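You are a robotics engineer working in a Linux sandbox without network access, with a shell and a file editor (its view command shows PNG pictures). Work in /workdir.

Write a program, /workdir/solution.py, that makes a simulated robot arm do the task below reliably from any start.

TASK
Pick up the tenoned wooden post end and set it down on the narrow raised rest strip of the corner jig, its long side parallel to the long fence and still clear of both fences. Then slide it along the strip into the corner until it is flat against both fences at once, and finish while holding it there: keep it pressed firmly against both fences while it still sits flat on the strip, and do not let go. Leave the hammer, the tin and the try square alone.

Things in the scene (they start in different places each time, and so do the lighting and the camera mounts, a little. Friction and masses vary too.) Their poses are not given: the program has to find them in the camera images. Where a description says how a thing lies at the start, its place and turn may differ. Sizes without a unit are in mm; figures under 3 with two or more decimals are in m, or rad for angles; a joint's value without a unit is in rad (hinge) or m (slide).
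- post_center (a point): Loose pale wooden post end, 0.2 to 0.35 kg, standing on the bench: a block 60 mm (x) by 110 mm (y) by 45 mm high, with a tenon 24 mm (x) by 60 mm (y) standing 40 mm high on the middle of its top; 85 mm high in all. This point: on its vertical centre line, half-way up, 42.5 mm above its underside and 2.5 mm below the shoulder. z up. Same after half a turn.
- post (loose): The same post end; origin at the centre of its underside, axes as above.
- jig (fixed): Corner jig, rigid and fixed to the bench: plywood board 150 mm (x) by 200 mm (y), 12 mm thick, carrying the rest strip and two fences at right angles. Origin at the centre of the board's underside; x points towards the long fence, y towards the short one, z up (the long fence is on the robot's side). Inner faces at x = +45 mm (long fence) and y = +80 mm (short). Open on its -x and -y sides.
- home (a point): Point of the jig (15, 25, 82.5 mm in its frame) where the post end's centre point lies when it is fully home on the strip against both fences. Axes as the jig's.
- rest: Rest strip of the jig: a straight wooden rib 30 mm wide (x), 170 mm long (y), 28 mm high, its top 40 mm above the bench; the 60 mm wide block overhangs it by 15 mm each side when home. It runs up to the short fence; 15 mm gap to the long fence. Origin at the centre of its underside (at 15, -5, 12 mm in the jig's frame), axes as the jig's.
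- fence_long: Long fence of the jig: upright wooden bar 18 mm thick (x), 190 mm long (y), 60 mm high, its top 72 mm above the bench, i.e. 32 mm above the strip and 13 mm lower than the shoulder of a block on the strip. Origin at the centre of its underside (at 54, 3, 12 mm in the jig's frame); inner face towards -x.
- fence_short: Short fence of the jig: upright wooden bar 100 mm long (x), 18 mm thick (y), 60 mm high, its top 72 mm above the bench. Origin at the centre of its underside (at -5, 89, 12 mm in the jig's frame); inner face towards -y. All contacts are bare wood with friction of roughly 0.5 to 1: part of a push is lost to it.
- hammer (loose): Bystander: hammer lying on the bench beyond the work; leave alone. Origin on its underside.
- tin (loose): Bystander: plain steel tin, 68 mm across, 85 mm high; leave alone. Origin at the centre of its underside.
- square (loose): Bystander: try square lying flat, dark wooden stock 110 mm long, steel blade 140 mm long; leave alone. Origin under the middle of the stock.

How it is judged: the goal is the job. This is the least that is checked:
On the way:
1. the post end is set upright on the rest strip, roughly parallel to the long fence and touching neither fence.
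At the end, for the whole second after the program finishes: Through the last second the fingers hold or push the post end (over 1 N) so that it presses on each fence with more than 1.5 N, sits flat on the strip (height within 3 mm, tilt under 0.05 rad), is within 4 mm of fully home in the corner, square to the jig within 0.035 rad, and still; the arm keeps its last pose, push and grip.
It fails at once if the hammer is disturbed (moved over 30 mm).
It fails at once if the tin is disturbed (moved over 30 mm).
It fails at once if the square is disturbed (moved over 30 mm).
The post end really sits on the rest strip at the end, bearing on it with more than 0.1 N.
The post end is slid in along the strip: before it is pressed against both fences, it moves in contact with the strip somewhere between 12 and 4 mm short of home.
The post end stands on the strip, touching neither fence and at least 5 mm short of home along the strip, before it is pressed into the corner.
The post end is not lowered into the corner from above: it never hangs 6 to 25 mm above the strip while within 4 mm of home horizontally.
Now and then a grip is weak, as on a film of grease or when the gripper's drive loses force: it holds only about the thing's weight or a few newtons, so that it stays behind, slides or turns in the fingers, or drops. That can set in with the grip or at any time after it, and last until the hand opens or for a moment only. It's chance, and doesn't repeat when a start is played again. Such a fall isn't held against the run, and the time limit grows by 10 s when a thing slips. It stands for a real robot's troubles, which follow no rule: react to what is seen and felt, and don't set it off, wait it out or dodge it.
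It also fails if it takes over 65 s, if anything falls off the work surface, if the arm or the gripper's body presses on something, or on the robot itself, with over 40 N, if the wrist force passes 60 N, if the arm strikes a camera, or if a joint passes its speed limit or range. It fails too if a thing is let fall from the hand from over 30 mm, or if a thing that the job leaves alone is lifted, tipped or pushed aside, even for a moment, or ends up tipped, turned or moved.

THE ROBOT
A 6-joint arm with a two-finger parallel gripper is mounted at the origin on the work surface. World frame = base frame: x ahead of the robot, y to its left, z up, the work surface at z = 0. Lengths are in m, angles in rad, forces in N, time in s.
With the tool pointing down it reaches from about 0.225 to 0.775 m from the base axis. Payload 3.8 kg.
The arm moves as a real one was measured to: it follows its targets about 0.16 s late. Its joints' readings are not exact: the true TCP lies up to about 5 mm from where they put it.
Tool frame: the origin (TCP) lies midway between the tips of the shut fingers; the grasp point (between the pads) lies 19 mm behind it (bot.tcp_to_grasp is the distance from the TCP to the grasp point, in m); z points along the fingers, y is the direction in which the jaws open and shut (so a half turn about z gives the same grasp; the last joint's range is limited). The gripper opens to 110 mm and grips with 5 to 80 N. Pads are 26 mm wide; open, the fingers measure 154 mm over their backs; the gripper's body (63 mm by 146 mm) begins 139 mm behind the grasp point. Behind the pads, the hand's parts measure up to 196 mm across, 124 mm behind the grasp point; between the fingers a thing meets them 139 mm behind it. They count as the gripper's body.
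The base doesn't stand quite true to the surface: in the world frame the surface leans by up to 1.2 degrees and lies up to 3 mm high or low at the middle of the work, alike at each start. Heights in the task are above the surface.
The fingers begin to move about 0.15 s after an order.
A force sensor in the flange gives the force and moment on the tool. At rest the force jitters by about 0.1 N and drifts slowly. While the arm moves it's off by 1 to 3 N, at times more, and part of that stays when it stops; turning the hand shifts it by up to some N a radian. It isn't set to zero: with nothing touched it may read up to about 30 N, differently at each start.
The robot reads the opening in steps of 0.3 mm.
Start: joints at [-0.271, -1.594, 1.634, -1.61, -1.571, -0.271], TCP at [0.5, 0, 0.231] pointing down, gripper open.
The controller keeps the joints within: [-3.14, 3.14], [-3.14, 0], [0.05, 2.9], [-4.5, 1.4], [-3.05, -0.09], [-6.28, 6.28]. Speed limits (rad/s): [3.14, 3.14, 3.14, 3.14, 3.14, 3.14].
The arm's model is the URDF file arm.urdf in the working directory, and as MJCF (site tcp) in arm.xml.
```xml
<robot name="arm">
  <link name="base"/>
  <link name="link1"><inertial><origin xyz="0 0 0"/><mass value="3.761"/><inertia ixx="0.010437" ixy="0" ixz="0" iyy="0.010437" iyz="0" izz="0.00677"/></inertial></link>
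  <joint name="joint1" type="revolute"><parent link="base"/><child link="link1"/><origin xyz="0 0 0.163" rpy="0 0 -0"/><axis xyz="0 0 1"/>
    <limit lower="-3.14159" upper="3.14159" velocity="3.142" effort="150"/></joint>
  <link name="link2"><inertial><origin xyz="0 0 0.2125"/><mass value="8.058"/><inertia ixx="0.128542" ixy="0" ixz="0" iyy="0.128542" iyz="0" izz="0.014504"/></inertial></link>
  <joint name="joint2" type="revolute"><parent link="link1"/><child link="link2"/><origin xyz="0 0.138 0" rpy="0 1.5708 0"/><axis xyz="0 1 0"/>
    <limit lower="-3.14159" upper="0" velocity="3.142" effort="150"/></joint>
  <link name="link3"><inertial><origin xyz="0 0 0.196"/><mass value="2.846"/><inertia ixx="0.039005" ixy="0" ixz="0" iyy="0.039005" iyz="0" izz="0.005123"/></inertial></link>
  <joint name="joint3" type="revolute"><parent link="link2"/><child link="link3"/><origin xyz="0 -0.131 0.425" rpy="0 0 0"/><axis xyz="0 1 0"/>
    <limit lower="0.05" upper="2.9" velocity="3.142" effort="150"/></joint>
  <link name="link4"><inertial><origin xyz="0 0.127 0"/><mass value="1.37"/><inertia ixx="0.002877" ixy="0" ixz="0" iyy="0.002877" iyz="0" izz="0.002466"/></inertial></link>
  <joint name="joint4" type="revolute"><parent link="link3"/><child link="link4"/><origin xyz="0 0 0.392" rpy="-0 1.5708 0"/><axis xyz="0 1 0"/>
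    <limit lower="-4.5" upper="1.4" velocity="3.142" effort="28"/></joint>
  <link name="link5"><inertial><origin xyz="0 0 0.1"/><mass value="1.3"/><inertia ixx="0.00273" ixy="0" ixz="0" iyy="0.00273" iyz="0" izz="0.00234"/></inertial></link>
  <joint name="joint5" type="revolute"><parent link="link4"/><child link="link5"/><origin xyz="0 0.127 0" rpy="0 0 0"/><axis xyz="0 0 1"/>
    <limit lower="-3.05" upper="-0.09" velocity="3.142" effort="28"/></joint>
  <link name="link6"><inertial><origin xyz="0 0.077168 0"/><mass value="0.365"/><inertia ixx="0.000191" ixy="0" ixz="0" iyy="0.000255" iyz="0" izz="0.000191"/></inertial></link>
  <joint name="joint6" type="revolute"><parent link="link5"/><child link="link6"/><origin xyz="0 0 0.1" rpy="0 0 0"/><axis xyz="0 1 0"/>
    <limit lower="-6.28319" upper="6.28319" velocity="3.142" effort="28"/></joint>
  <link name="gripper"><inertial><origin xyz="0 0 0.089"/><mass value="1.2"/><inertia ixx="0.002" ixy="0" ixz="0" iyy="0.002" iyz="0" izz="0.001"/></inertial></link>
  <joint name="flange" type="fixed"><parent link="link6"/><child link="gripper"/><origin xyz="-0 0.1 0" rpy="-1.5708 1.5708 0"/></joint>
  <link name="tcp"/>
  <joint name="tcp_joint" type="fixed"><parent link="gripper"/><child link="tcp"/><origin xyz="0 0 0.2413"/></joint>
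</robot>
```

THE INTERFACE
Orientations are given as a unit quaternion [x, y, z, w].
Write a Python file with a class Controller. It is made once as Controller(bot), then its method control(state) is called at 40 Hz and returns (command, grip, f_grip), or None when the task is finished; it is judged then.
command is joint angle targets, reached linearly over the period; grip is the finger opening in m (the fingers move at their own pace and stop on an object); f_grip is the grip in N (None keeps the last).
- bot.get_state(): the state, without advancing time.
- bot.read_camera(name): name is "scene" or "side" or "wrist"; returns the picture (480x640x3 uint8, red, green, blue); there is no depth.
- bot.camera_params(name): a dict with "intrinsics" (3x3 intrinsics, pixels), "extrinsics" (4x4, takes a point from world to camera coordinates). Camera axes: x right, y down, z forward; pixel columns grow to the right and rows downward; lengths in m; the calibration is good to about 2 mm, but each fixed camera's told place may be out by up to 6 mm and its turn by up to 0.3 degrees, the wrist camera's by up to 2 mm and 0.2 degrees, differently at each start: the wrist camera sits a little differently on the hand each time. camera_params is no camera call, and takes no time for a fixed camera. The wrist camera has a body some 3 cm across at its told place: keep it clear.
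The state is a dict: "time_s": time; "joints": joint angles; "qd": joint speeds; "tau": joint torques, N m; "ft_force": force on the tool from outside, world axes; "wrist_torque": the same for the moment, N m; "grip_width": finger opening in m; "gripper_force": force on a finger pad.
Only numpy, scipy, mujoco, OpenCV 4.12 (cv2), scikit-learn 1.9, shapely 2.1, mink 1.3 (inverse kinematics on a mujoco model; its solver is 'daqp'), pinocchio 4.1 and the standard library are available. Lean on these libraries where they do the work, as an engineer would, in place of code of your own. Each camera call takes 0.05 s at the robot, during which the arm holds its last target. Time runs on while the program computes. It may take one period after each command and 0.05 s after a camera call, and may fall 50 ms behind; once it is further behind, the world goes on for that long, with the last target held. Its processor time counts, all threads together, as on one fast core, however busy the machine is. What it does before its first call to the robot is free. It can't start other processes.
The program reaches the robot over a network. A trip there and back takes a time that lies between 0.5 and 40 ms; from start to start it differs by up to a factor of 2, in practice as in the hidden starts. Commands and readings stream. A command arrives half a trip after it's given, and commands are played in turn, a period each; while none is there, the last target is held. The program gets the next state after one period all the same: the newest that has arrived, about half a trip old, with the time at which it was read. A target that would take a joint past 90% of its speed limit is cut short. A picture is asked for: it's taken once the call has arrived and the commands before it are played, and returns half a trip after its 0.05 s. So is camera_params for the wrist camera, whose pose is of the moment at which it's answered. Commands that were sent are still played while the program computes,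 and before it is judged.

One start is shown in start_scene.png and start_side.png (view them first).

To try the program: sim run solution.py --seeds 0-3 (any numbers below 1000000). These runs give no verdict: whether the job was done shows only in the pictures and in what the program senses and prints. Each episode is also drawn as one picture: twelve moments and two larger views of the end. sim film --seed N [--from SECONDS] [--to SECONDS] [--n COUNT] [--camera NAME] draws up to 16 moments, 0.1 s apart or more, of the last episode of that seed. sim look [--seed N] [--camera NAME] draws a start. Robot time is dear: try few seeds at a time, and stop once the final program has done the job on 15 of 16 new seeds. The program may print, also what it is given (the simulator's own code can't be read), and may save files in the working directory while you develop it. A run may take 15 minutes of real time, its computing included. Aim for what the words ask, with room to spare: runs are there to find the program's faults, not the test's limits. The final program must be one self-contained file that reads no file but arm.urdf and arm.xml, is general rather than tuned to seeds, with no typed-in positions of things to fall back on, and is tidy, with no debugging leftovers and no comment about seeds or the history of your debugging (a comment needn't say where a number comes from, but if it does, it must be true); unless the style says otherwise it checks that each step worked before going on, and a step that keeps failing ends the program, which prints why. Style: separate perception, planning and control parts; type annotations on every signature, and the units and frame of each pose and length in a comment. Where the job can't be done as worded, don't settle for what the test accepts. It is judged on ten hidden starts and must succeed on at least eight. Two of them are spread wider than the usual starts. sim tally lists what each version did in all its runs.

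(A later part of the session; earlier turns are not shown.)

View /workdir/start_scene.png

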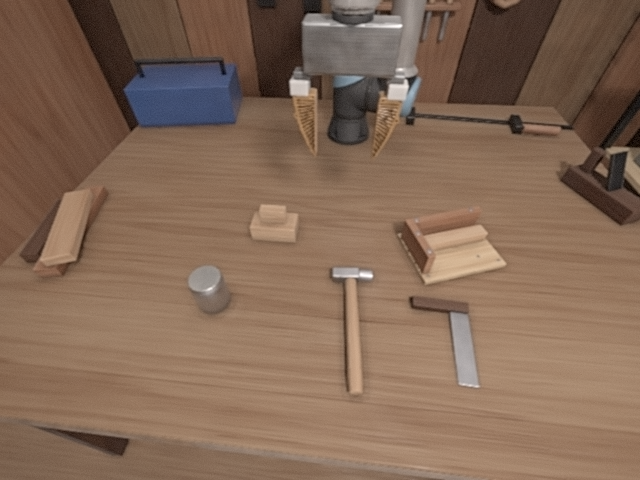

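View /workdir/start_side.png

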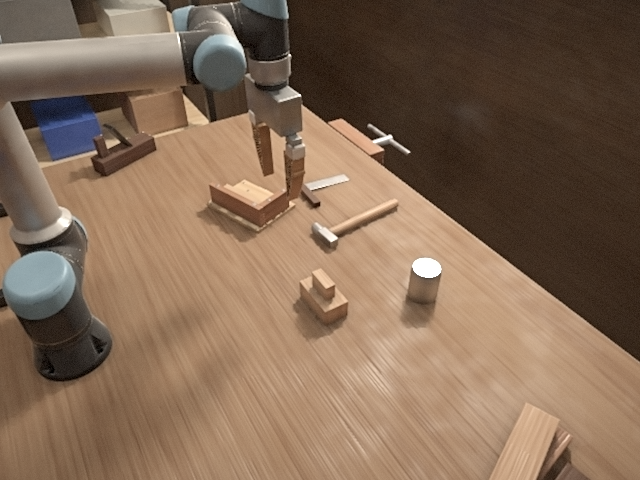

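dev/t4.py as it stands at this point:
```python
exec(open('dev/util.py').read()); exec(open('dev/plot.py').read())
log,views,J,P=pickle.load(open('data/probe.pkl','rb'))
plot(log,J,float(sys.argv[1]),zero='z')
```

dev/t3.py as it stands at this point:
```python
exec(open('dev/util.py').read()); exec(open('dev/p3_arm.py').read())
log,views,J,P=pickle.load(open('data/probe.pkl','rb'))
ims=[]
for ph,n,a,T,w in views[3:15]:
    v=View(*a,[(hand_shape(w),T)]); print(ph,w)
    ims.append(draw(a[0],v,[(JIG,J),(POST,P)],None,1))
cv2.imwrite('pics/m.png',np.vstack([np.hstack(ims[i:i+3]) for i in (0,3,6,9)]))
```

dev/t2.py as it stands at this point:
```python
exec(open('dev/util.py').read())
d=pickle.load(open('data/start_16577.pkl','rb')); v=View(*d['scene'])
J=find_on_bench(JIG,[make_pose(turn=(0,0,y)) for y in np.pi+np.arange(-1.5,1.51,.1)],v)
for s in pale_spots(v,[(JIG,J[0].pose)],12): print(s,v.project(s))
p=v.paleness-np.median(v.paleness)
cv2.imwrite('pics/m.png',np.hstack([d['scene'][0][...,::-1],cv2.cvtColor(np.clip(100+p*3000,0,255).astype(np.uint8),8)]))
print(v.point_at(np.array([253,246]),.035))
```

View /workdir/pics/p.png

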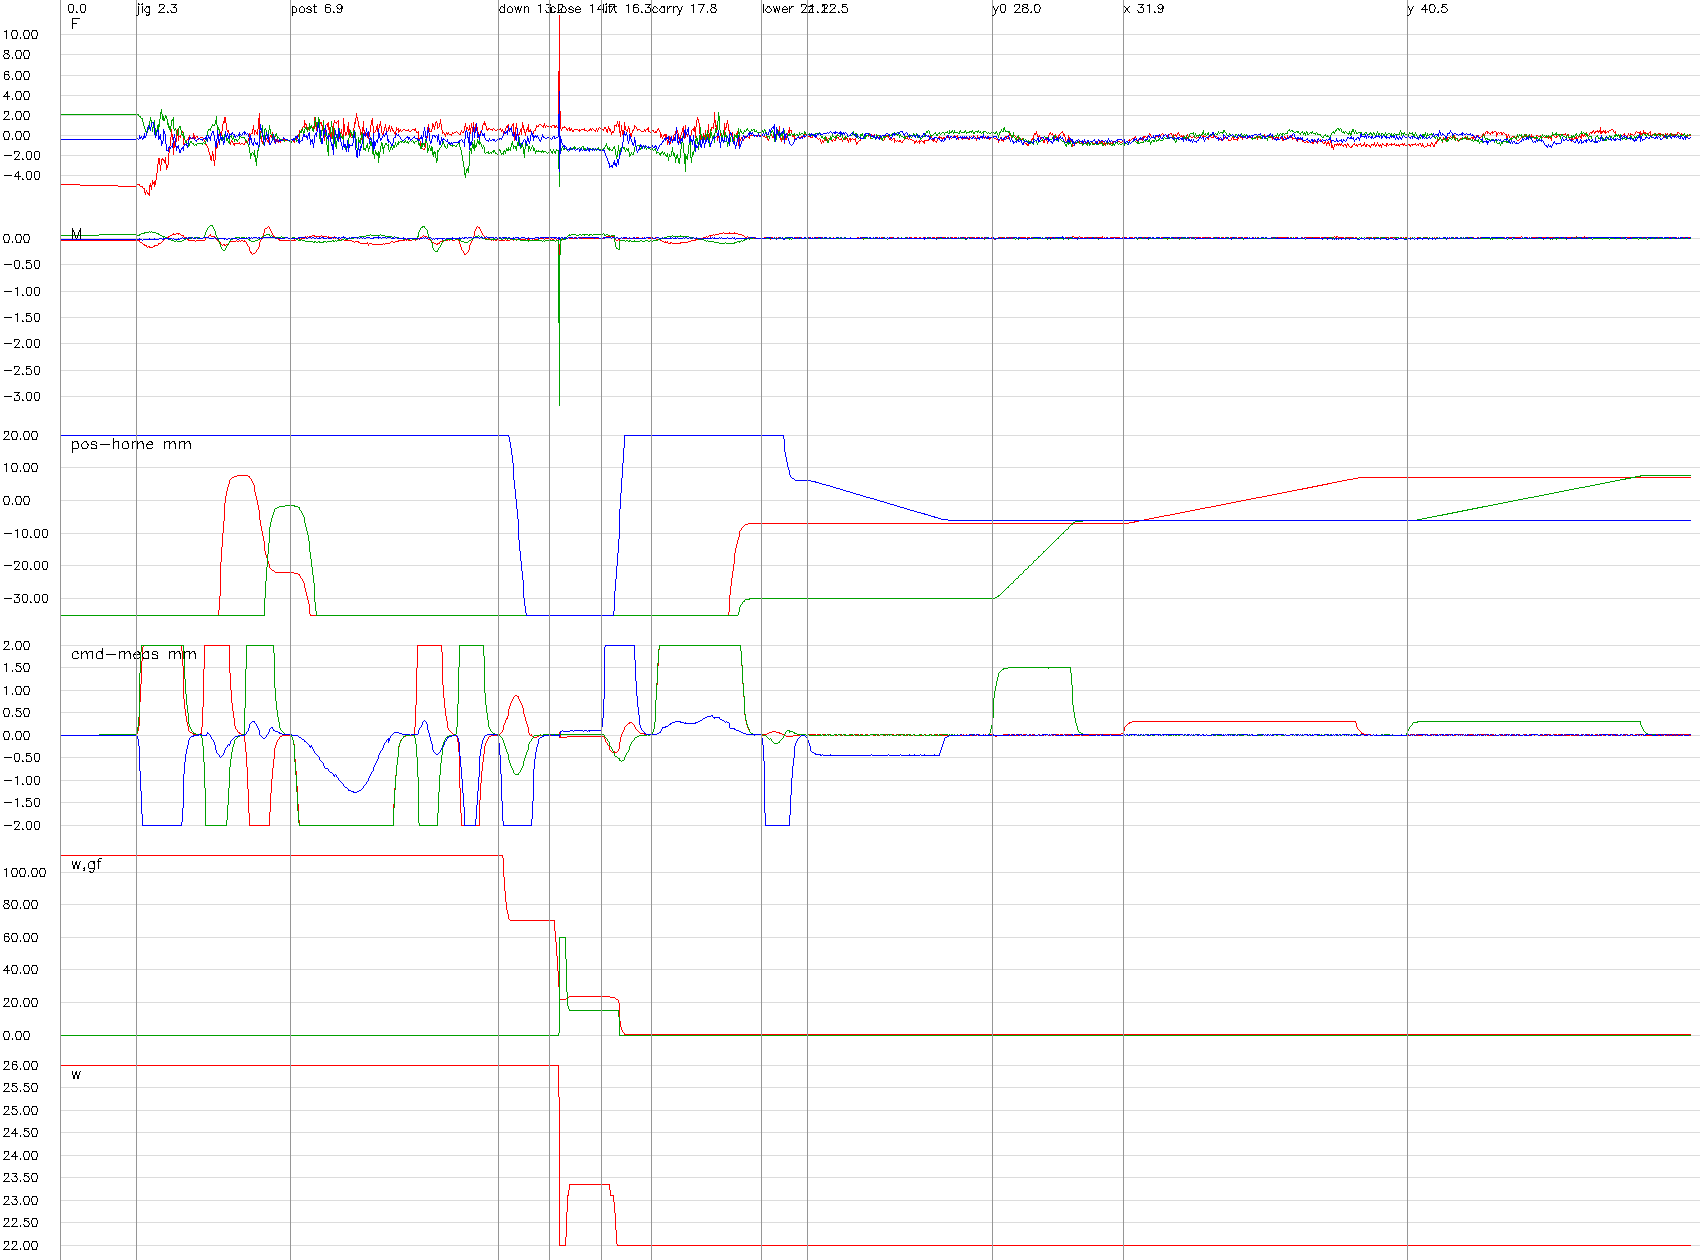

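```bash
cd /workdir; sim run dev/probe.py --seeds 1 | grep -v "cam in"; python3 dev/t4.py 13
```

View /workdir/pics/p.png

```text
seed 1: ran (43.12 s, 2.01 s of it while the program computed)
  peaks (forces smoothed over 0.04 s; joint_speed as a share of its limit): {'wrist_N': 29.65, 'joint_speed': 0.32}
  printed:
       cand 1.89 [ 0.4574 -0.2816 -0.0033] -2.69
       cand 1.19 [ 0.3095  0.742  -0.0003] 2.03
       cand 2.01 [ 0.6345  0.299  -0.0002] 0.17
       cand 1.42 [0.3615 0.734  0.0001] 1.99
    Fit(pose=array([[-0.8983,  0.4394,  0.0022,  0.449 ],
           [-0.4394, -0.8981, -0.02  , -0.2791],
           [-0.0068, -0.0189,  0.9998, -0.0077],
           [ 0.    ,  0.    ,  0.    ,  1.    ]]), support=0.7977060675621033)
    Fit(pose=array([[-0.9899,  0.1419, -0.0028,  0.6311],
           [-0.1418, -0.9897, -0.0201,  0.3028],
           [-0.0056, -0.0195,  0.9998, -0.0019],
           [ 0.    ,  0.    ,  0.    ,  1.    ]]), support=0.7946494817733765)
    0.8061246275901794 [[ 0.0031 -0.9996  0.0294  0.0016]
     [-1.     -0.0031  0.0011  0.    ]
     [-0.001  -0.0294 -0.9996  0.0503]
     [ 0.      0.      0.      1.    ]]
seed 1 drawn, picture: /workdir/pics/film_9_1.png
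1 run
```

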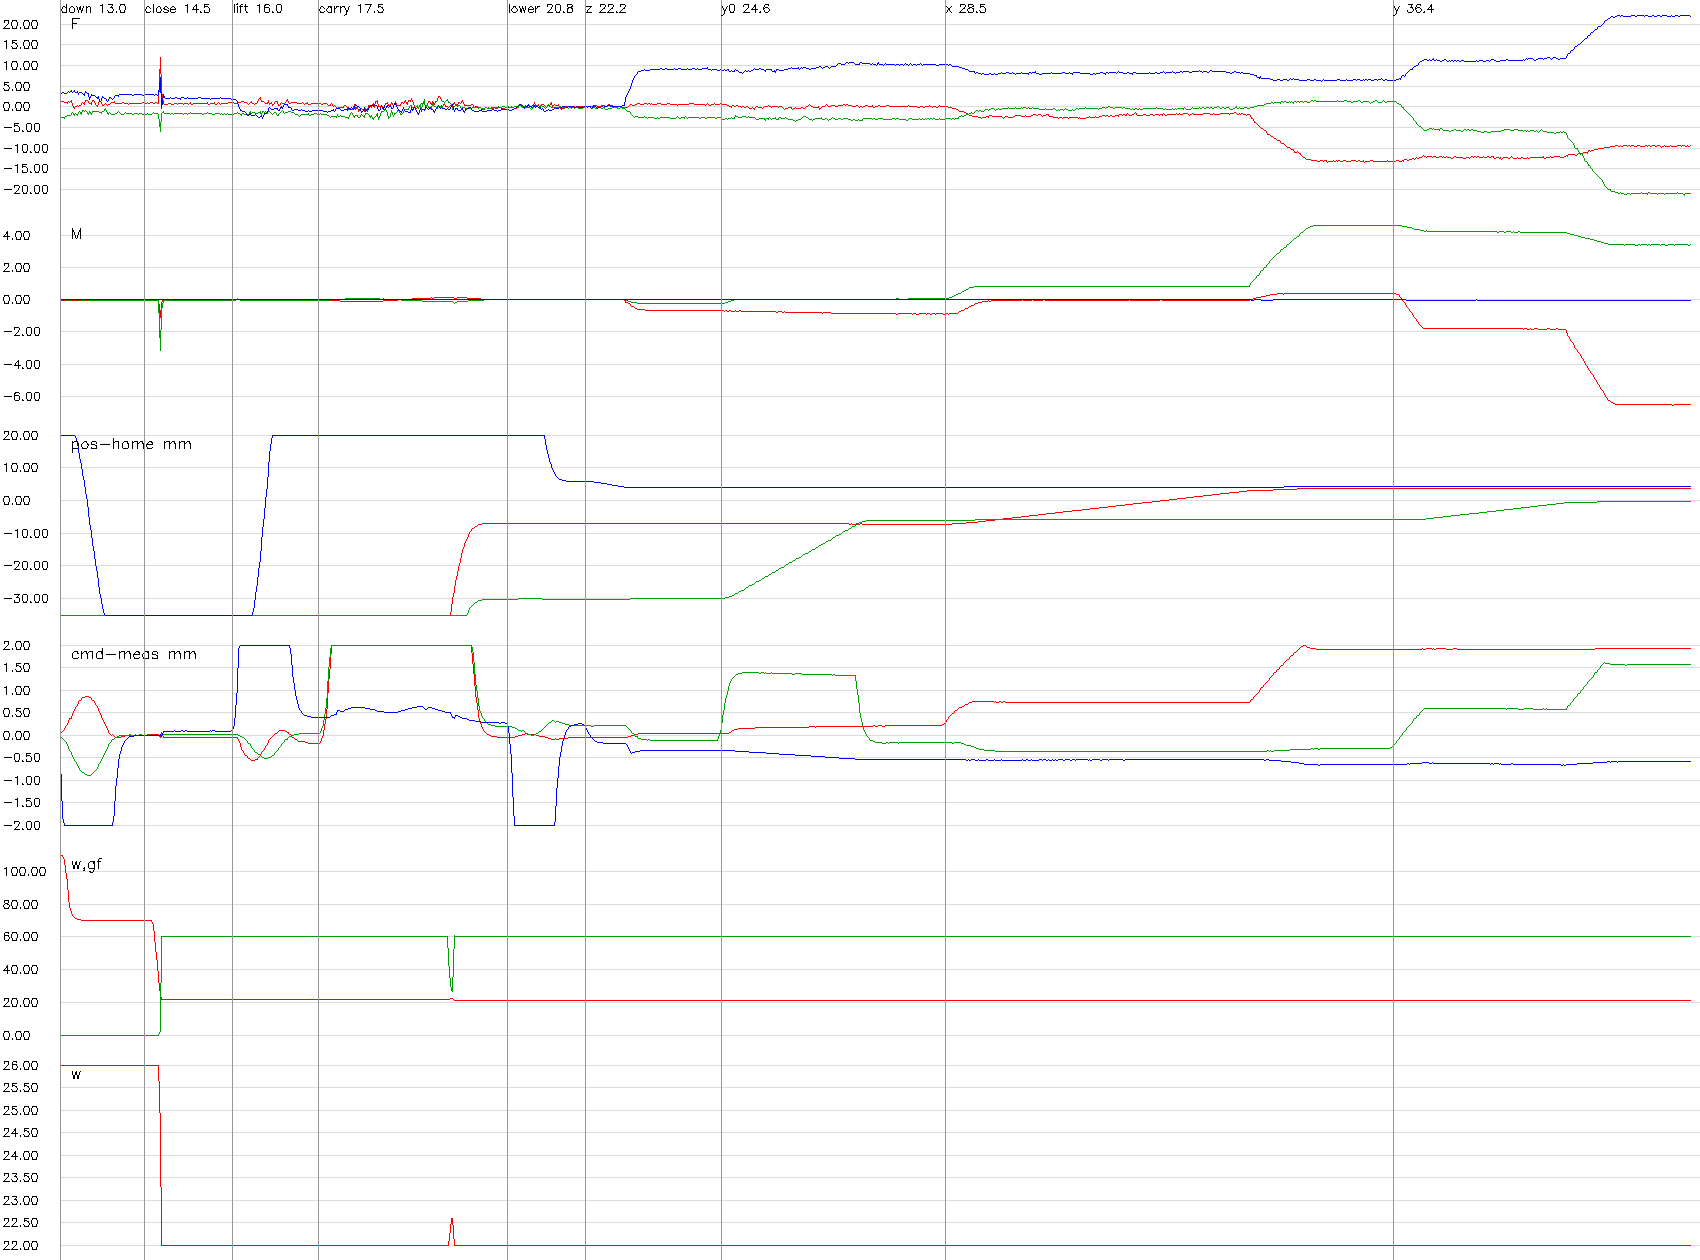

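```bash
cd /workdir; cp data/probe.pkl data/probe2.pkl; cat > dev/t5.py <<'E'
exec(open('dev/util.py').read()); exec(open('dev/p3_arm.py').read())
log,views,J,P=pickle.load(open('data/probe2.pkl','rb'))
G=np.array([[0,-1,0,0],[-1,0,0,0],[0,0,-1,0.050],[0,0,0,1.]])
ims=[]
for ph,n,a,T,w in views[9:]:
    if n!='wrist': continue
    v=View(*a,[(hand_shape(w),T)]); t=time.time()
    f=fit_edges(POST,T@np.linalg.inv(G),[v],FREE,[(JIG,J)]); t=time.time()-t
    e=relative(T@np.linalg.inv(G),f.pose)
    print(ph,round(w,4),round(f.support,2),'inhand',e[:3,3]*1e3,turn_of(e),round(t,3))
    it=[(POST,f.pose)]
    if ph not in('down','close','lift'):
        j=fit_edges(JIG,J,[v],FREE,it); r=relative(j.pose,f.pose); d=relative(J,j.pose); it.append((JIG,j.pose))
        print('     jig',round(j.support,2),d[:3,3]*1e3,turn_of(d),' rel',(r[:3,3]-HOME)*1e3,turn_of(r))
    ims.append(draw(a[0],v,it,T[:3,3],2.5,120))
cv2.imwrite('pics/m.png',np.vstack([np.hstack(ims[i:i+3]) for i in (1,6)]))
for l in log:
    s=l[1]
    if 19.6<s['time_s']<20.1 or 14.5<s['time_s']<14.95: print(round(s['time_s'],3),round(s['gripper_force'],1),s['grip_width'],s['ft_force'])
log=pickle.load(open('data/probe1.pkl','rb'))[0]
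for l in log:
    s=l[1]
    if 14.95<s['time_s']<15.35 or 16.3<s['time_s']<16.9: print(round(s['time_s'],3),round(s['gripper_force'],1),s['grip_width'],s['ft_force'],l[3][2,3])
E
python3 dev/t5.py
```

View /workdir/pics/m.png

```text
down 0.07 0.77 inhand [-0.2199 -0.1563 -0.2244] [-0.0014  0.0064  0.0013] 0.013
close 0.0218 0.8 inhand [-2.968  -0.0835  0.2444] [-0.0027  0.0262 -0.0029] 0.011
lift 0.0218 0.81 inhand [-3.2828 -0.129   0.081 ] [-0.0011  0.0304 -0.0036] 0.011
carry 0.0213 0.69 inhand [0.7057 1.1823 4.846 ] [-0.0055 -0.0075  0.0061] 0.011
     jig 0.86 [-0.0293  0.5184  0.2521] [0.0025 0.001  0.0005]  rel [ -6.3111 -29.2953  64.3447] [-0.0088 -0.0087  0.0056]
lower 0.0213 0.73 inhand [-2.8116  0.2966 -5.1341] [ 0.0085  0.0232 -0.0014] 0.01
     jig 0.87 [ 0.2116 -0.1332  0.5323] [ 0.0024 -0.0027 -0.0012]  rel [ -9.8407 -29.7165   0.0759] [ 0.0053  0.0257 -0.0002]
z 0.0213 0.75 inhand [-2.7184  0.1525 -7.8451] [ 0.0122  0.0179 -0.0084] 0.012
     jig 0.83 [0.2474 0.6391 0.4626] [ 0.0072 -0.0033  0.0003]  rel [ -9.8985 -30.0868  -4.4172] [ 0.0056  0.0212 -0.0087]
y0 0.0213 0.77 inhand [-3.1268  0.9224 -5.2691] [ 0.015   0.0266 -0.0048] 0.011
     jig 0.92 [ 0.4952 -0.0908  0.6618] [-0.0067 -0.0032  0.0014]  rel [-10.7136  -5.2727  -1.7357] [ 0.0227  0.0303 -0.006 ]
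x 0.0213 0.55 inhand [3.2818 1.3355 1.4223] [ 0.0013 -0.0453  0.0012] 0.011
     jig 0.8 [0.7916 0.4731 1.0091] [ 0.0001 -0.0039  0.0031]  rel [ 6.215  -5.055   4.5072] [ 0.0028 -0.0373 -0.0009]
y 0.0213 0.57 inhand [2.5614 1.0997 5.524 ] [-0.0096 -0.0314 -0.0002] 0.011
     jig 0.92 [0.6475 0.082  0.3499] [ 0.0018 -0.0016  0.0007]  rel [5.5235 0.6401 9.2051] [-0.0136 -0.0261  0.0007]
14.508 0.0 0.070029 [-5.9491 -3.1838 -1.3232]
14.533 0.0 0.070029 [-6.1112 -3.4585 -1.2901]
14.558 0.0 0.070029 [-6.0415 -3.2621 -1.2956]
14.583 0.0 0.070029 [-6.2997 -3.3453 -1.3633]
14.608 0.0 0.070029 [-6.2818 -3.3497 -1.1717]
14.633 0.0 0.067017 [-5.9066 -3.7026 -1.3728]
14.658 0.0 0.06099299999999999 [-6.1176 -3.3088 -1.4816]
14.683 0.0 0.052960999999999994 [-6.1113 -3.3449 -1.3155]
14.708 0.0 0.043925 [-6.0142 -3.3849 -1.423 ]
14.733 0.0 0.034386999999999994 [-6.1739 -3.1733 -1.341 ]
14.758 3.0 0.024598 [-17.7232  -4.4863   2.8866]
14.783 60.0 0.021837 [-8.8569 -4.5869 -4.7103]
14.808 60.0 0.021837 [-5.845  -3.7383 -1.3423]
14.833 60.0 0.021837 [-5.8396 -3.274  -1.6687]
14.858 60.0 0.021837 [-5.8292 -3.2688 -2.1028]
14.883 60.0 0.021837 [-5.8634 -3.2303 -2.2371]
14.908 60.0 0.021837 [-6.072  -3.2908 -2.1371]
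14.933 60.0 0.021837 [-6.0877 -3.1355 -2.0447]
19.617 60.0 0.021837 [-6.0225 -4.7338 -4.4255]
19.642 60.0 0.021837 [-6.6287 -5.592  -4.0717]
19.667 60.0 0.021837 [-6.6801 -5.239  -4.7033]
19.692 60.0 0.021837 [-5.9541 -5.3266 -4.4475]
19.717 60.0 0.021837 [-5.8896 -4.7734 -4.5767]
19.742 60.0 0.021837 [-5.1126 -5.7321 -4.7495]
19.767 60.0 0.021837 [-4.0635 -5.6348 -5.038 ]
19.792 60.0 0.021837 [-3.8119 -5.896  -4.7144]
19.817 46.3 0.021837 [-3.965  -5.2748 -4.8303]
19.842 31.5 0.022338999999999998 [-4.5721 -5.3054 -4.7419]
19.867 27.7 0.02259 [-4.5573 -5.0186 -4.305 ]
19.892 26.4 0.02259 [-4.8205 -3.8151 -3.6321]
19.917 61.0 0.021334999999999996 [-5.4543 -4.9733 -5.2803]
19.942 60.0 0.021334999999999996 [-5.0408 -4.8708 -4.7167]
19.967 60.0 0.021334999999999996 [-4.7559 -4.4511 -4.7712]
19.992 60.0 0.021334999999999996 [-5.2804 -5.1446 -5.0381]
20.017 60.0 0.021334999999999996 [-5.2297 -4.7126 -5.2256]
20.042 60.0 0.021334999999999996 [-5.6075 -4.4251 -4.9011]
20.067 60.0 0.021334999999999996 [-5.9203 -4.9825 -4.7015]
20.092 60.0 0.021334999999999996 [-4.9832 -4.2998 -5.5441]
14.975 0.0 0.034386999999999994 [-6.2442 -3.4799 -1.4877] 0.04809164677655625
15.0 3.0 0.024598 [-17.8513  -5.2883   3.0497] 0.04808157190934648
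15.025 60.0 0.021837 [-8.9808 -5.0251 -4.9991] 0.04811802423414355
15.05 60.0 0.021837 [-6.317  -3.4604 -1.4714] 0.04801051028277448
15.075 60.0 0.021837 [-5.9795 -3.2927 -1.9557] 0.048010585676801026
15.1 60.0 0.021837 [-6.1029 -3.796  -2.2947] 0.04800113460242786
15.125 60.0 0.021837 [-6.2221 -3.5706 -2.3213] 0.048006757112375426
15.15 60.0 0.021837 [-6.268  -3.6422 -2.6122] 0.048006757112375426
15.175 60.0 0.021837 [-6.1725 -3.4978 -2.3157] 0.0480067571125781
15.2 60.0 0.021837 [-6.0944 -3.6481 -2.433 ] 0.0480067571125781
15.225 33.5 0.022338999999999998 [-6.0399 -3.5104 -2.5017] 0.0480055276893607
15.25 19.8 0.023091999999999998 [-5.9853 -3.3787 -2.8493] 0.04800798658442379
15.275 16.5 0.023091999999999998 [-6.1851 -3.3327 -2.7824] 0.04800222387353992
15.3 15.5 0.023343 [-6.2302 -3.4296 -2.8348] 0.04800345344365589
15.325 15.2 0.023343 [-5.8848 -3.5116 -2.6952] 0.04800468306280495
16.325 15.0 0.023343 [-5.8677 -3.4932 -2.7227] 0.04800345344365589
16.35 15.0 0.023343 [-6.0992 -3.6345 -3.0902] 0.04801101006758671
16.375 15.0 0.023343 [-6.0557 -3.7479 -2.8895] 0.048052199101718374
16.4 15.0 0.023343 [-6.0286 -3.7856 -3.3905] 0.04813975153142783
16.425 15.0 0.023343 [-5.6779 -3.9667 -3.3999] 0.04835151350017569
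16.45 15.0 0.023343 [-5.6471 -3.4168 -3.6475] 0.04872236489647122
16.475 15.0 0.023343 [-6.2753 -3.5081 -4.1791] 0.0492955647563994
16.5 15.0 0.023343 [-5.9439 -3.5635 -4.1035] 0.05011549443152816
16.525 15.0 0.023343 [-5.9715 -3.2451 -4.4919] 0.05121014226667195
16.55 15.0 0.023091999999999998 [-5.9591 -3.4362 -4.416 ] 0.0526153678638685
16.575 15.0 0.023091999999999998 [-5.612  -3.0767 -4.3679] 0.054358860668904024
16.6 15.0 0.023091999999999998 [-5.8515 -3.2448 -4.4824] 0.05644767350103011
16.625 15.0 0.023091999999999998 [-5.7311 -3.3762 -4.0483] 0.05889420615343588
16.65 15.0 0.022840999999999997 [-5.7887 -3.6391 -4.245 ] 0.06168560086256286
16.675 15.0 0.022840999999999997 [-6.1768 -3.8934 -3.88  ] 0.06481801997114672
16.7 15.0 0.02259 [-6.4194 -3.5019 -4.3574] 0.0682499086230429
16.725 15.0 0.022087999999999997 [-6.6699 -2.7331 -4.4031] 0.0719691474024256
16.75 14.9 0.021837 [-7.004  -3.1855 -3.7001] 0.0759487010507375
16.775 14.9 0.021084 [-6.1131 -3.8925 -4.2778] 0.08015850114964718
16.8 7.6 0.017820999999999997 [-6.9349 -3.3972 -3.2058] 0.08456081090015699
16.825 0.0 0.010542 [-6.2857 -2.8401 -3.392 ] 0.08912846725712867
16.85 0.0 0.006274999999999999 [-5.3551 -3.2549 -3.1222] 0.09383111735841687
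16.875 0.0 0.0037649999999999997 [-6.3661 -3.6617 -2.8294] 0.09854720388648916
```

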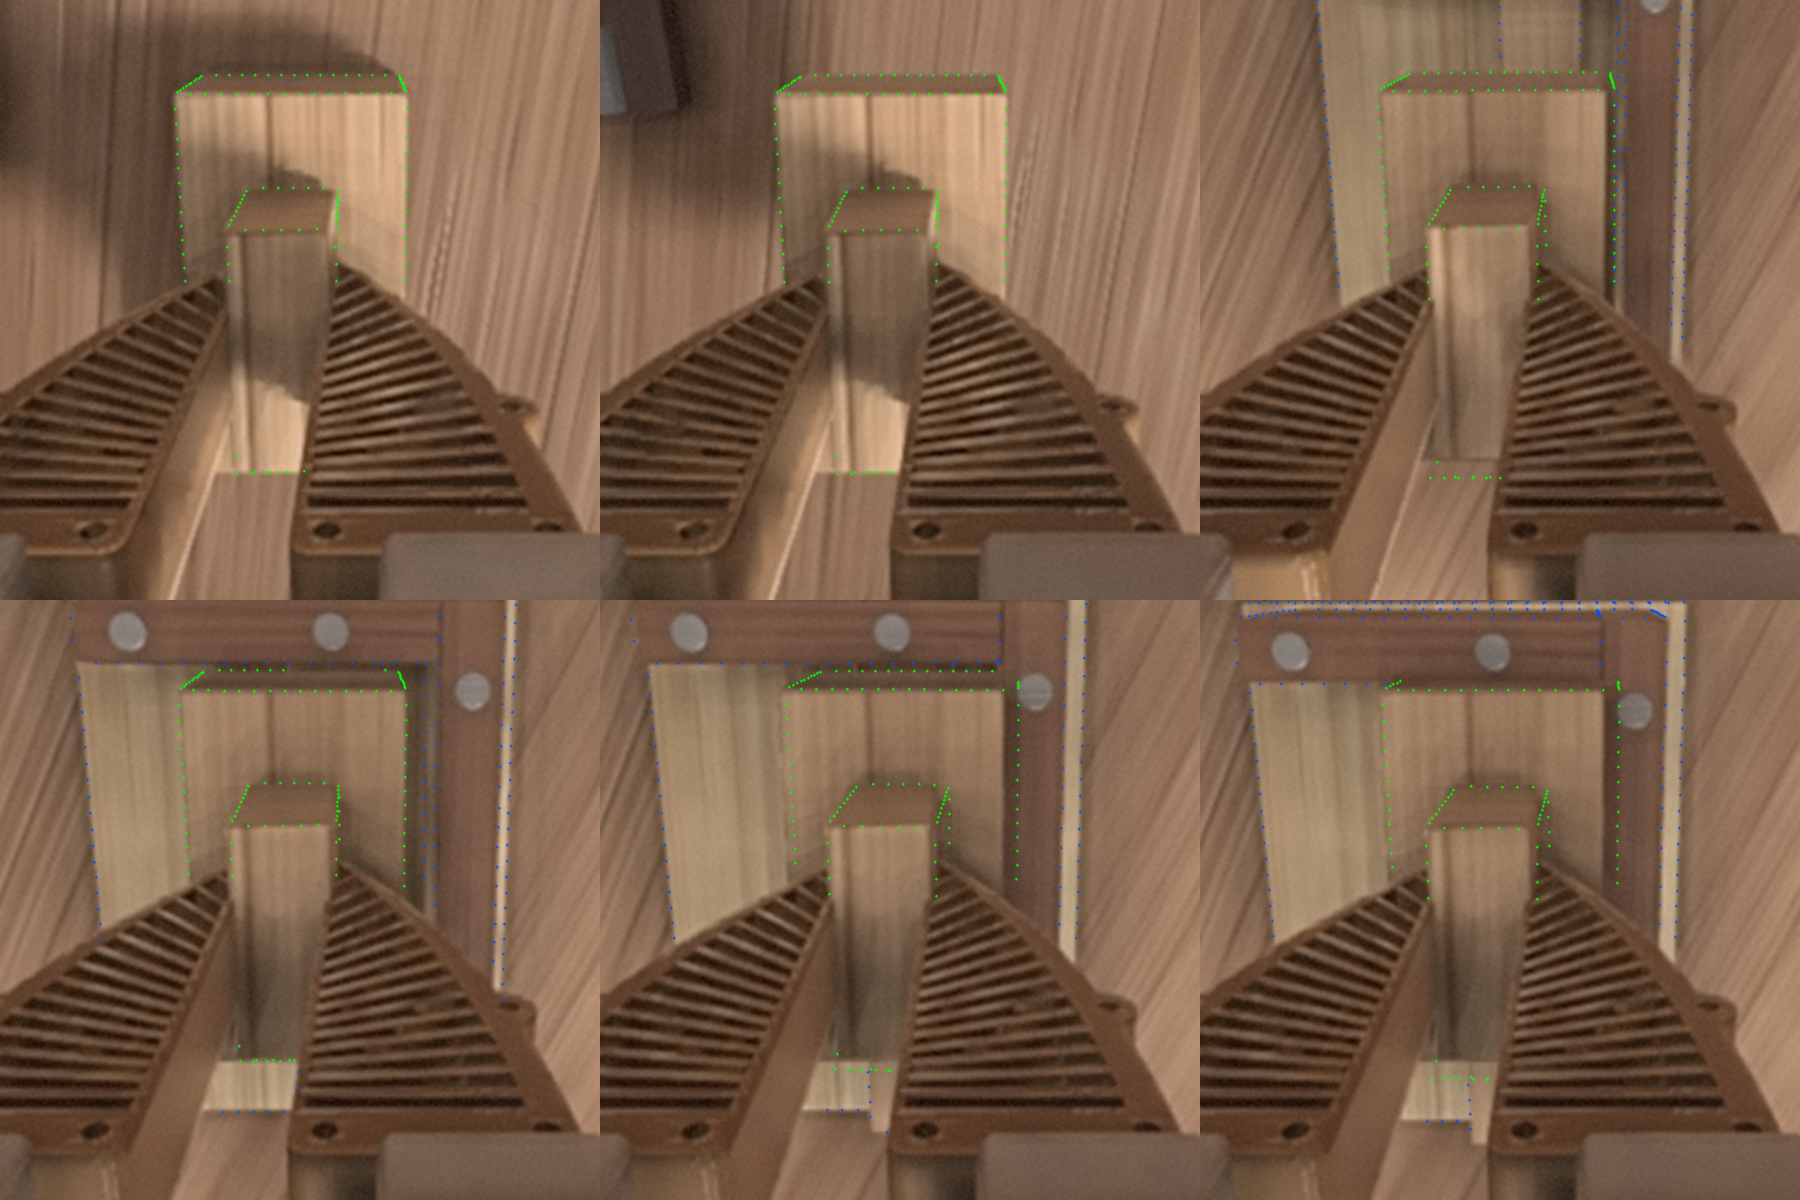

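```bash
cd /workdir; sim tally; cat > dev/t6.py <<'E'
exec(open('dev/util.py').read()); exec(open('dev/p3_arm.py').read())
log,views,J,P=pickle.load(open('data/probe2.pkl','rb')); k=Kinematics(); R=J[:3,:3]
ref=[l for l in log if l[0]=='lower'][-1]
rows=[]
for ph in ('lower','z','y0','x','y'):
    L=[l for l in log if l[0]==ph]
    for seg in (L[-40:-30],L[-10:]) if ph!='lower' else (L[-3:],):
        F=np.mean([l[1]['ft_force'] for l in seg],0)-ref[1]['ft_force']; M=np.mean([l[1]['wrist_torque'] for l in seg],0)-ref[1]['wrist_torque']
        q=np.mean([l[1]['joints'] for l in seg],0); dq=k.inverse(seg[-1][2],q)-q; tau=np.mean([l[1]['tau'] for l in seg],0)
        print(ph,F@R,M@R,(relative(J,k.forward(q))[:3,3]-HOME)*1e3,turn_of(relative(seg[-1][2],k.forward(q))))
    k.forward(q); m,d=k.configuration.model,k.configuration.data
    jp,jr=np.zeros((3,6)),np.zeros((3,6)); T=k.forward(q); mujoco.mj_jac(m,d,jp,jr,T[:3,3]-.2413*T[:3,2],m.body('gripper').id)
    rows.append((dq,-(jp.T@(F+[0,0,-2.8])+jr.T@M)))
dq=np.array([r[0] for r in rows]);t=np.array([r[1] for r in rows]); print((dq*t).sum(0)/(dq*dq).sum(0))
E
python3 dev/t6.py
```

```text
version 1, dev/grab.py: 1 runs, on seeds 1; peak wrist force 0 N, highest fall 0 mm, largest shift of a thing to be left alone 0 mm
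version 2, dev/grab.py: 6 runs, on seeds 2-7; peak wrist force 0 N, highest fall 0 mm, largest shift of a thing to be left alone 0 mm
version 3, dev/probe.py: 2 runs, on seeds 1; peak wrist force 30 N, highest fall 0 mm, largest shift of a thing to be left alone 0 mm
The program as it stands hasn't run.
lower [ 0.0924 -0.0064  0.0484] [ 0.0023  0.0065 -0.0056] [ -6.9431 -30.2097  55.7505] [ 0.0002  0.0007 -0.    ]
z [ 0.6714 -2.3738  9.3037] [-0.6784 -0.2527 -0.0156] [ -7.0386 -29.8877  53.8691] [-0.0001 -0.0006 -0.    ]
z [ 0.5925 -2.3467  9.2937] [-0.6751 -0.2546 -0.0117] [ -7.0393 -29.8883  53.8691] [-0.0001 -0.0006 -0.    ]
y0 [ 0.1791 -2.6929 10.4217] [-0.8814  0.0437 -0.0045] [-7.205  -6.0724 54.0771] [-0.0005 -0.001  -0.0001]
y0 [ 0.0732 -2.6633 10.4067] [-0.8862  0.0687 -0.0121] [-7.2135 -6.0761 54.073 ] [-0.0005 -0.001  -0.0001]
x [-13.1265   1.6268   6.6659] [0.4047 4.6379 0.0042] [ 3.6962 -5.9414 54.1888] [-0.0042 -0.0017 -0.001 ]
x [-13.168    1.543    6.7269] [0.3983 4.64   0.0028] [ 3.6962 -5.9414 54.1888] [-0.0042 -0.0017 -0.001 ]
y [ -9.5025 -20.7103  22.1942] [-6.5418  3.4079 -0.0699] [ 3.677  -0.3596 54.123 ] [-0.0036  0.0022 -0.0015]
y [ -9.4122 -20.705   22.2641] [-6.5393  3.412  -0.0678] [ 3.6753 -0.3602 54.123 ] [-0.0036  0.0022 -0.0015]
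[5939.5357 5210.3629 5896.9079 1724.8397 1535.5243 1027.352 ]
```

```bash
cd /workdir; cat > dev/mock.py <<'E'
exec(open('dev/util.py').read()); exec(open('dev/p3_arm.py').read())
from multiprocessing import Pool
G=np.array([[0,-1,0,0],[-1,0,0,0],[0,0,-1,0.050],[0,0,0,1.]])
def pq(T): return 'pos="%f %f %f" quat="%f %f %f %f"'%(*T[:3,3],*Rotation.from_matrix(T[:3,:3]).as_quat(scalar_first=True))
class Sim:
    def __init__(s,seed):
        r=s.r=np.random.default_rng(seed); s.k=Kinematics(); s.mu=mu=r.uniform(.3,1); tc=r.choice([.004,.008,.015])
        rad,az=r.uniform(.38,.72),r.uniform(-.7,.7)
        Jt=make_pose((rad*np.cos(az),rad*np.sin(az),0),(0,0,np.pi+r.uniform(-.6,.6))); s.Jt=Jt
        s.J=J=Jt@make_pose(r.normal(0,.0005,3),r.normal(0,[.004,.007,.004]))
        s.T=J@shifted(G,HOME+(-.004,-.005,.002)); s.q=s.k.inverse(s.T,np.array([az-.27,-1.594,1.634,-1.61,-1.571,1.3]))
        x=open('arm.xml').read().replace('<body ','<body gravcomp="1" ')
        fing=''.join(f'<body pos="0 {sg*.0169} 0.2223" gravcomp="1"><joint name="f{i}" type="slide" axis="0 {-sg} 0" damping="200" armature="1"/><geom type="box" size=".013 .005 .019" mass=".05" friction="1" priority="1" solref=".008 1" contype="2" conaffinity="0"/></body>' for i,sg in enumerate((1,-1)))
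        x=x.replace('<site name="tcp" pos="0 0 0.2413"/>','<site name="tcp" pos="0 0 0.2413"/>'+fing)
        box=lambda b,n,e='':'<geom name="%s" type="box" pos="%f %f %f" size="%f %f %f" friction="%f" solref="%f 1" solimp=".95 .99 .001" %s/>'%(n,*b.mean(0),*(b[1]-b[0])/2,mu,tc,e)
        x=x.replace('</worldbody>',f'<body {pq(Jt)}>'+''.join(box(b,f'j{i}') for i,b in enumerate(JIG.boxes))+f'</body><body name="post" {pq(s.T@np.linalg.inv(G))}><freejoint/>'+''.join(box(b,f'p{i}','density="780" conaffinity="3"') for i,b in enumerate(POST.boxes))+'</body></worldbody><option timestep=".002" integrator="implicitfast" cone="elliptic" impratio="10" noslip_iterations="4"/><equality><joint joint1="f0" joint2="f1" solref=".004 1" solimp=".99 .999 .001"/></equality><actuator>'+''.join(f'<position joint="joint{i+1}" kp="{k}" kv="{k*.06}"/>' for i,k in enumerate([5700]*3+[1600]*3))+'<motor joint="f0"/><motor joint="f1"/></actuator>')
        s.m=mujoco.MjModel.from_xml_string(x); s.d=mujoco.MjData(s.m); s.d.qpos[:6]=s.q; s.d.ctrl[:6]=s.q; s.d.ctrl[6:]=80
        s.buf=deque([s.q]*4); s.err=np.zeros(3); s.ids=[s.m.geom(n).id for n in('j2','j3','j1')]; s.peak=0
        for _ in range(12): s.step(s.T)
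    def step(s,T):
        s.q=s.k.inverse(T,s.q); s.buf.append(s.q); a=s.buf.popleft(); F=np.zeros(3); N=np.zeros(3)
        for i in range(12):
            s.d.ctrl[:6]=a+(s.buf[0]-a)*(i+1)/12; mujoco.mj_step(s.m,s.d)
            if i%3: continue
            for j,c in enumerate(s.d.contact):
                if c.geom1 in s.ids:
                    f=np.zeros(6); mujoco.mj_contactForce(s.m,s.d,j,f); F+=f[:3]@c.frame.reshape(3,3)/4; N[s.ids.index(c.geom1)]+=f[0]/4
        s.err=.98*s.err+s.r.normal(0,.12,3); s.N=N; s.push=-(F@s.J[:3,:3])*[1,1,-1]+s.err; s.peak=max(s.peak,np.linalg.norm(F))
    def comply(s,want,tmax=4,wig=None):
        want=np.array(want,float); ok=0
        for i in range(int(tmax/PERIOD)):
            e=np.nan_to_num(want-s.push); v=np.clip(e*[3e-4,3e-4,1.5e-4],-.004,.004)
            s.T=shifted(s.T,s.J[:3,:3]@(v*[1,1,-1])*PERIOD)
            s.step(s.T if wig is None else s.T@make_pose(turn=wig(i*PERIOD/tmax)))
            ok=ok+1 if np.abs(e).max()<1.5 else 0
            if ok>5 and wig is None: break
n=np.nan
def base(s): s.comply([n,n,6],6); s.comply([n,12,6]); s.comply([18,7,6])
def A(s): base(s); s.comply([18,15,11])
def B(s): base(s); s.comply([15,15,15])
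def C(s): base(s); s.comply([14,14,14],2,lambda u:(0,0,.02*np.sin(np.pi*u)*np.sin(6*np.pi*u)*(1-u))); s.comply([14,14,14])
def D(s): s.comply([n,n,5],6); s.comply([n,10,5]); s.comply([13,4,5]); s.comply([16,15,18])
def E(s): s.comply([n,n,5],6); s.comply([10,n,5]); s.comply([4,13,5]); s.comply([15,16,18])
def run(a):
    s=Sim(a[1]); a[0](s)
    for _ in range(20): s.step(s.T)
    b=s.d.body('post'); T=np.eye(4); T[:3,3]=b.xpos; T[:3,:3]=b.xmat.reshape(3,3); r=relative(s.Jt,T)
    return [s.mu,*s.N,np.linalg.norm(r[:3,3]-HOME)*1e3,tilt_of(r),abs(yaw_of(r)),s.d.time,s.peak]
if __name__=='__main__':
    np.set_printoptions(precision=3)
    with Pool(4) as p:
        for f in [globals()[c] for c in sys.argv[1]]:
            R=np.array(p.map(run,[(f,i) for i in range(40)])); print(f.__name__,'bad',((R[:,1:3].min(1)<1.5)|(R[:,3]<.1)).sum()); print(np.percentile(R,[0,10,50,100],axis=0))
E
time OMP_NUM_THREADS=1 python3 dev/mock.py ABCDE
```

```text
A bad 3
[[ 0.303  6.88  10.02   0.     0.106  0.     0.     8.88  23.953]
 [ 0.41   9.907 15.255  1.146  0.18   0.003  0.     9.869 24.382]
 [ 0.648 15.226 18.289  3.865  0.324  0.009  0.001 11.112 25.192]
 [ 0.969 21.324 23.868 10.882  2.582  0.045  0.011 14.472 26.879]]
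B bad 1
[[ 0.303  4.781  6.372  0.     0.051  0.     0.     8.64  24.055]
 [ 0.41   6.867 16.795  4.642  0.158  0.003  0.    10.248 24.686]
 [ 0.648 13.669 21.308  8.255  0.272  0.009  0.    12.036 25.752]
 [ 0.969 19.217 30.75  19.993  2.379  0.043  0.011 15.072 29.014]]
C bad 0
[[ 0.303  5.574 13.822  4.106  0.027  0.001  0.    10.08  22.659]
 [ 0.41   6.948 18.82   6.92   0.06   0.001  0.    10.958 23.79 ]
 [ 0.648 12.818 22.33  11.704  0.281  0.008  0.    12.576 24.706]
 [ 0.969 19.16  28.869 20.869  2.41   0.043  0.01  16.608 27.301]]
D bad 1
[[ 0.303  5.177  0.     2.826  0.054  0.001  0.     9.072 26.735]
 [ 0.41   9.872 18.271  6.678  0.094  0.002  0.    11.155 27.162]
 [ 0.648 15.091 23.311 12.171  0.289  0.009  0.    13.128 27.978]
 [ 0.969 22.997 30.012 18.74   2.657  0.038  0.01  16.992 31.034]]
E bad 10
[[ 0.303  3.725  0.     3.981  0.068  0.001  0.     9.624 26.176]
 [ 0.41   6.834  0.     7.205  0.168  0.003  0.    12.307 27.069]
 [ 0.648 12.719 21.697 13.238  0.396  0.013  0.001 13.992 28.09 ]
 [ 0.969 25.037 29.439 21.333  4.643  0.031  0.012 18.048 31.209]]

real	0m36.402s
user	2m4.272s
sys	0m0.159s
```

```bash
cd /workdir; python3 - <<'E'
s=open('dev/mock.py').read()
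s=s.replace("def run(a):","""W=lambda a,c:(lambda u:(0,0,a*np.sin(np.pi*u)*np.sin(2*c*np.pi*u)*(1-u)))
def F(s): s.comply([n,n,4.5],6); s.comply([n,9,4.5]); s.comply([12,3,4.5]); s.comply([12,12,12],2,W(.02,3)); s.comply([12,12,12])
def H(s): s.comply([n,n,4.5],6); s.comply([n,9,4.5]); s.comply([12,3,4.5]); s.comply([10,10,12],2,W(.02,3)); s.comply([10,10,12])
def I(s): s.comply([n,n,4.5],6); s.comply([n,9,4.5]); s.comply([12,3,4.5]); s.comply([12,11,14],2,W(.03,3)); s.comply([12,11,14])
def run(a):""")
s=s.replace("s.d.time,s.peak]","s.d.time,s.peak,*turn_of(r)[:2]]").replace("axis=0))\n","axis=0)); print(R[np.argsort(-R[:,5])[:3]])\n")
open('dev/mock.py','w').write(s)
E
OMP_NUM_THREADS=1 python3 dev/mock.py FHI
```

```text
F bad 1
[[ 0.303  6.485  0.     4.875  0.017  0.     0.    11.064 19.736 -0.035 -0.007]
 [ 0.41   8.478 14.527  7.102  0.067  0.001  0.    11.928 20.301 -0.002 -0.002]
 [ 0.648 11.519 18.787 10.663  0.24   0.007  0.    13.404 21.216 -0.     0.007]
 [ 0.969 18.179 25.271 15.95   2.71   0.035  0.008 18.264 25.677  0.     0.029]]
[[ 0.96  18.179  0.     8.864  2.71   0.035  0.002 13.536 20.62  -0.035  0.005]
 [ 0.36  13.682 14.721 12.806  1.005  0.029  0.    11.28  19.948 -0.     0.029]
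 [ 0.58  13.061 12.147 11.024  0.784  0.023  0.    11.064 22.338 -0.     0.023]]
H bad 1
[[ 0.303  5.805  0.     5.824  0.016  0.     0.    10.992 17.486 -0.034 -0.007]
 [ 0.41   6.98  11.129  7.615  0.061  0.001  0.    12.    18.437 -0.001 -0.003]
 [ 0.648  9.704 16.557 11.221  0.228  0.007  0.    13.416 19.66  -0.     0.006]
 [ 0.969 15.085 21.262 18.501  2.634  0.034  0.008 18.384 22.66   0.     0.028]]
[[ 0.96  15.085  0.     8.702  2.634  0.034  0.001 13.152 18.507 -0.034  0.005]
 [ 0.36  11.144 14.002 13.533  0.993  0.028  0.    13.32  18.931 -0.     0.028]
 [ 0.58  10.253 11.246 11.461  0.77   0.022  0.    11.304 20.047 -0.     0.022]]
I bad 1
[[ 0.303  8.327  0.     3.439  0.02   0.     0.    11.16  20.16  -0.031 -0.006]
 [ 0.41   9.465 13.372  8.599  0.055  0.001  0.    12.281 21.02  -0.001 -0.002]
 [ 0.648 11.383 19.592 13.33   0.238  0.007  0.    13.632 22.681 -0.     0.007]
 [ 0.969 20.352 36.116 18.76   2.431  0.031  0.002 18.24  25.339  0.001  0.029]]
[[ 0.96  17.676  0.     9.052  2.431  0.031  0.001 13.464 21.068 -0.031  0.005]
 [ 0.36  13.482 15.397 14.898  1.026  0.029  0.    13.128 21.455 -0.     0.029]
 [ 0.58  13.004 11.97  15.458  0.782  0.023  0.    11.208 22.792 -0.     0.023]]
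```

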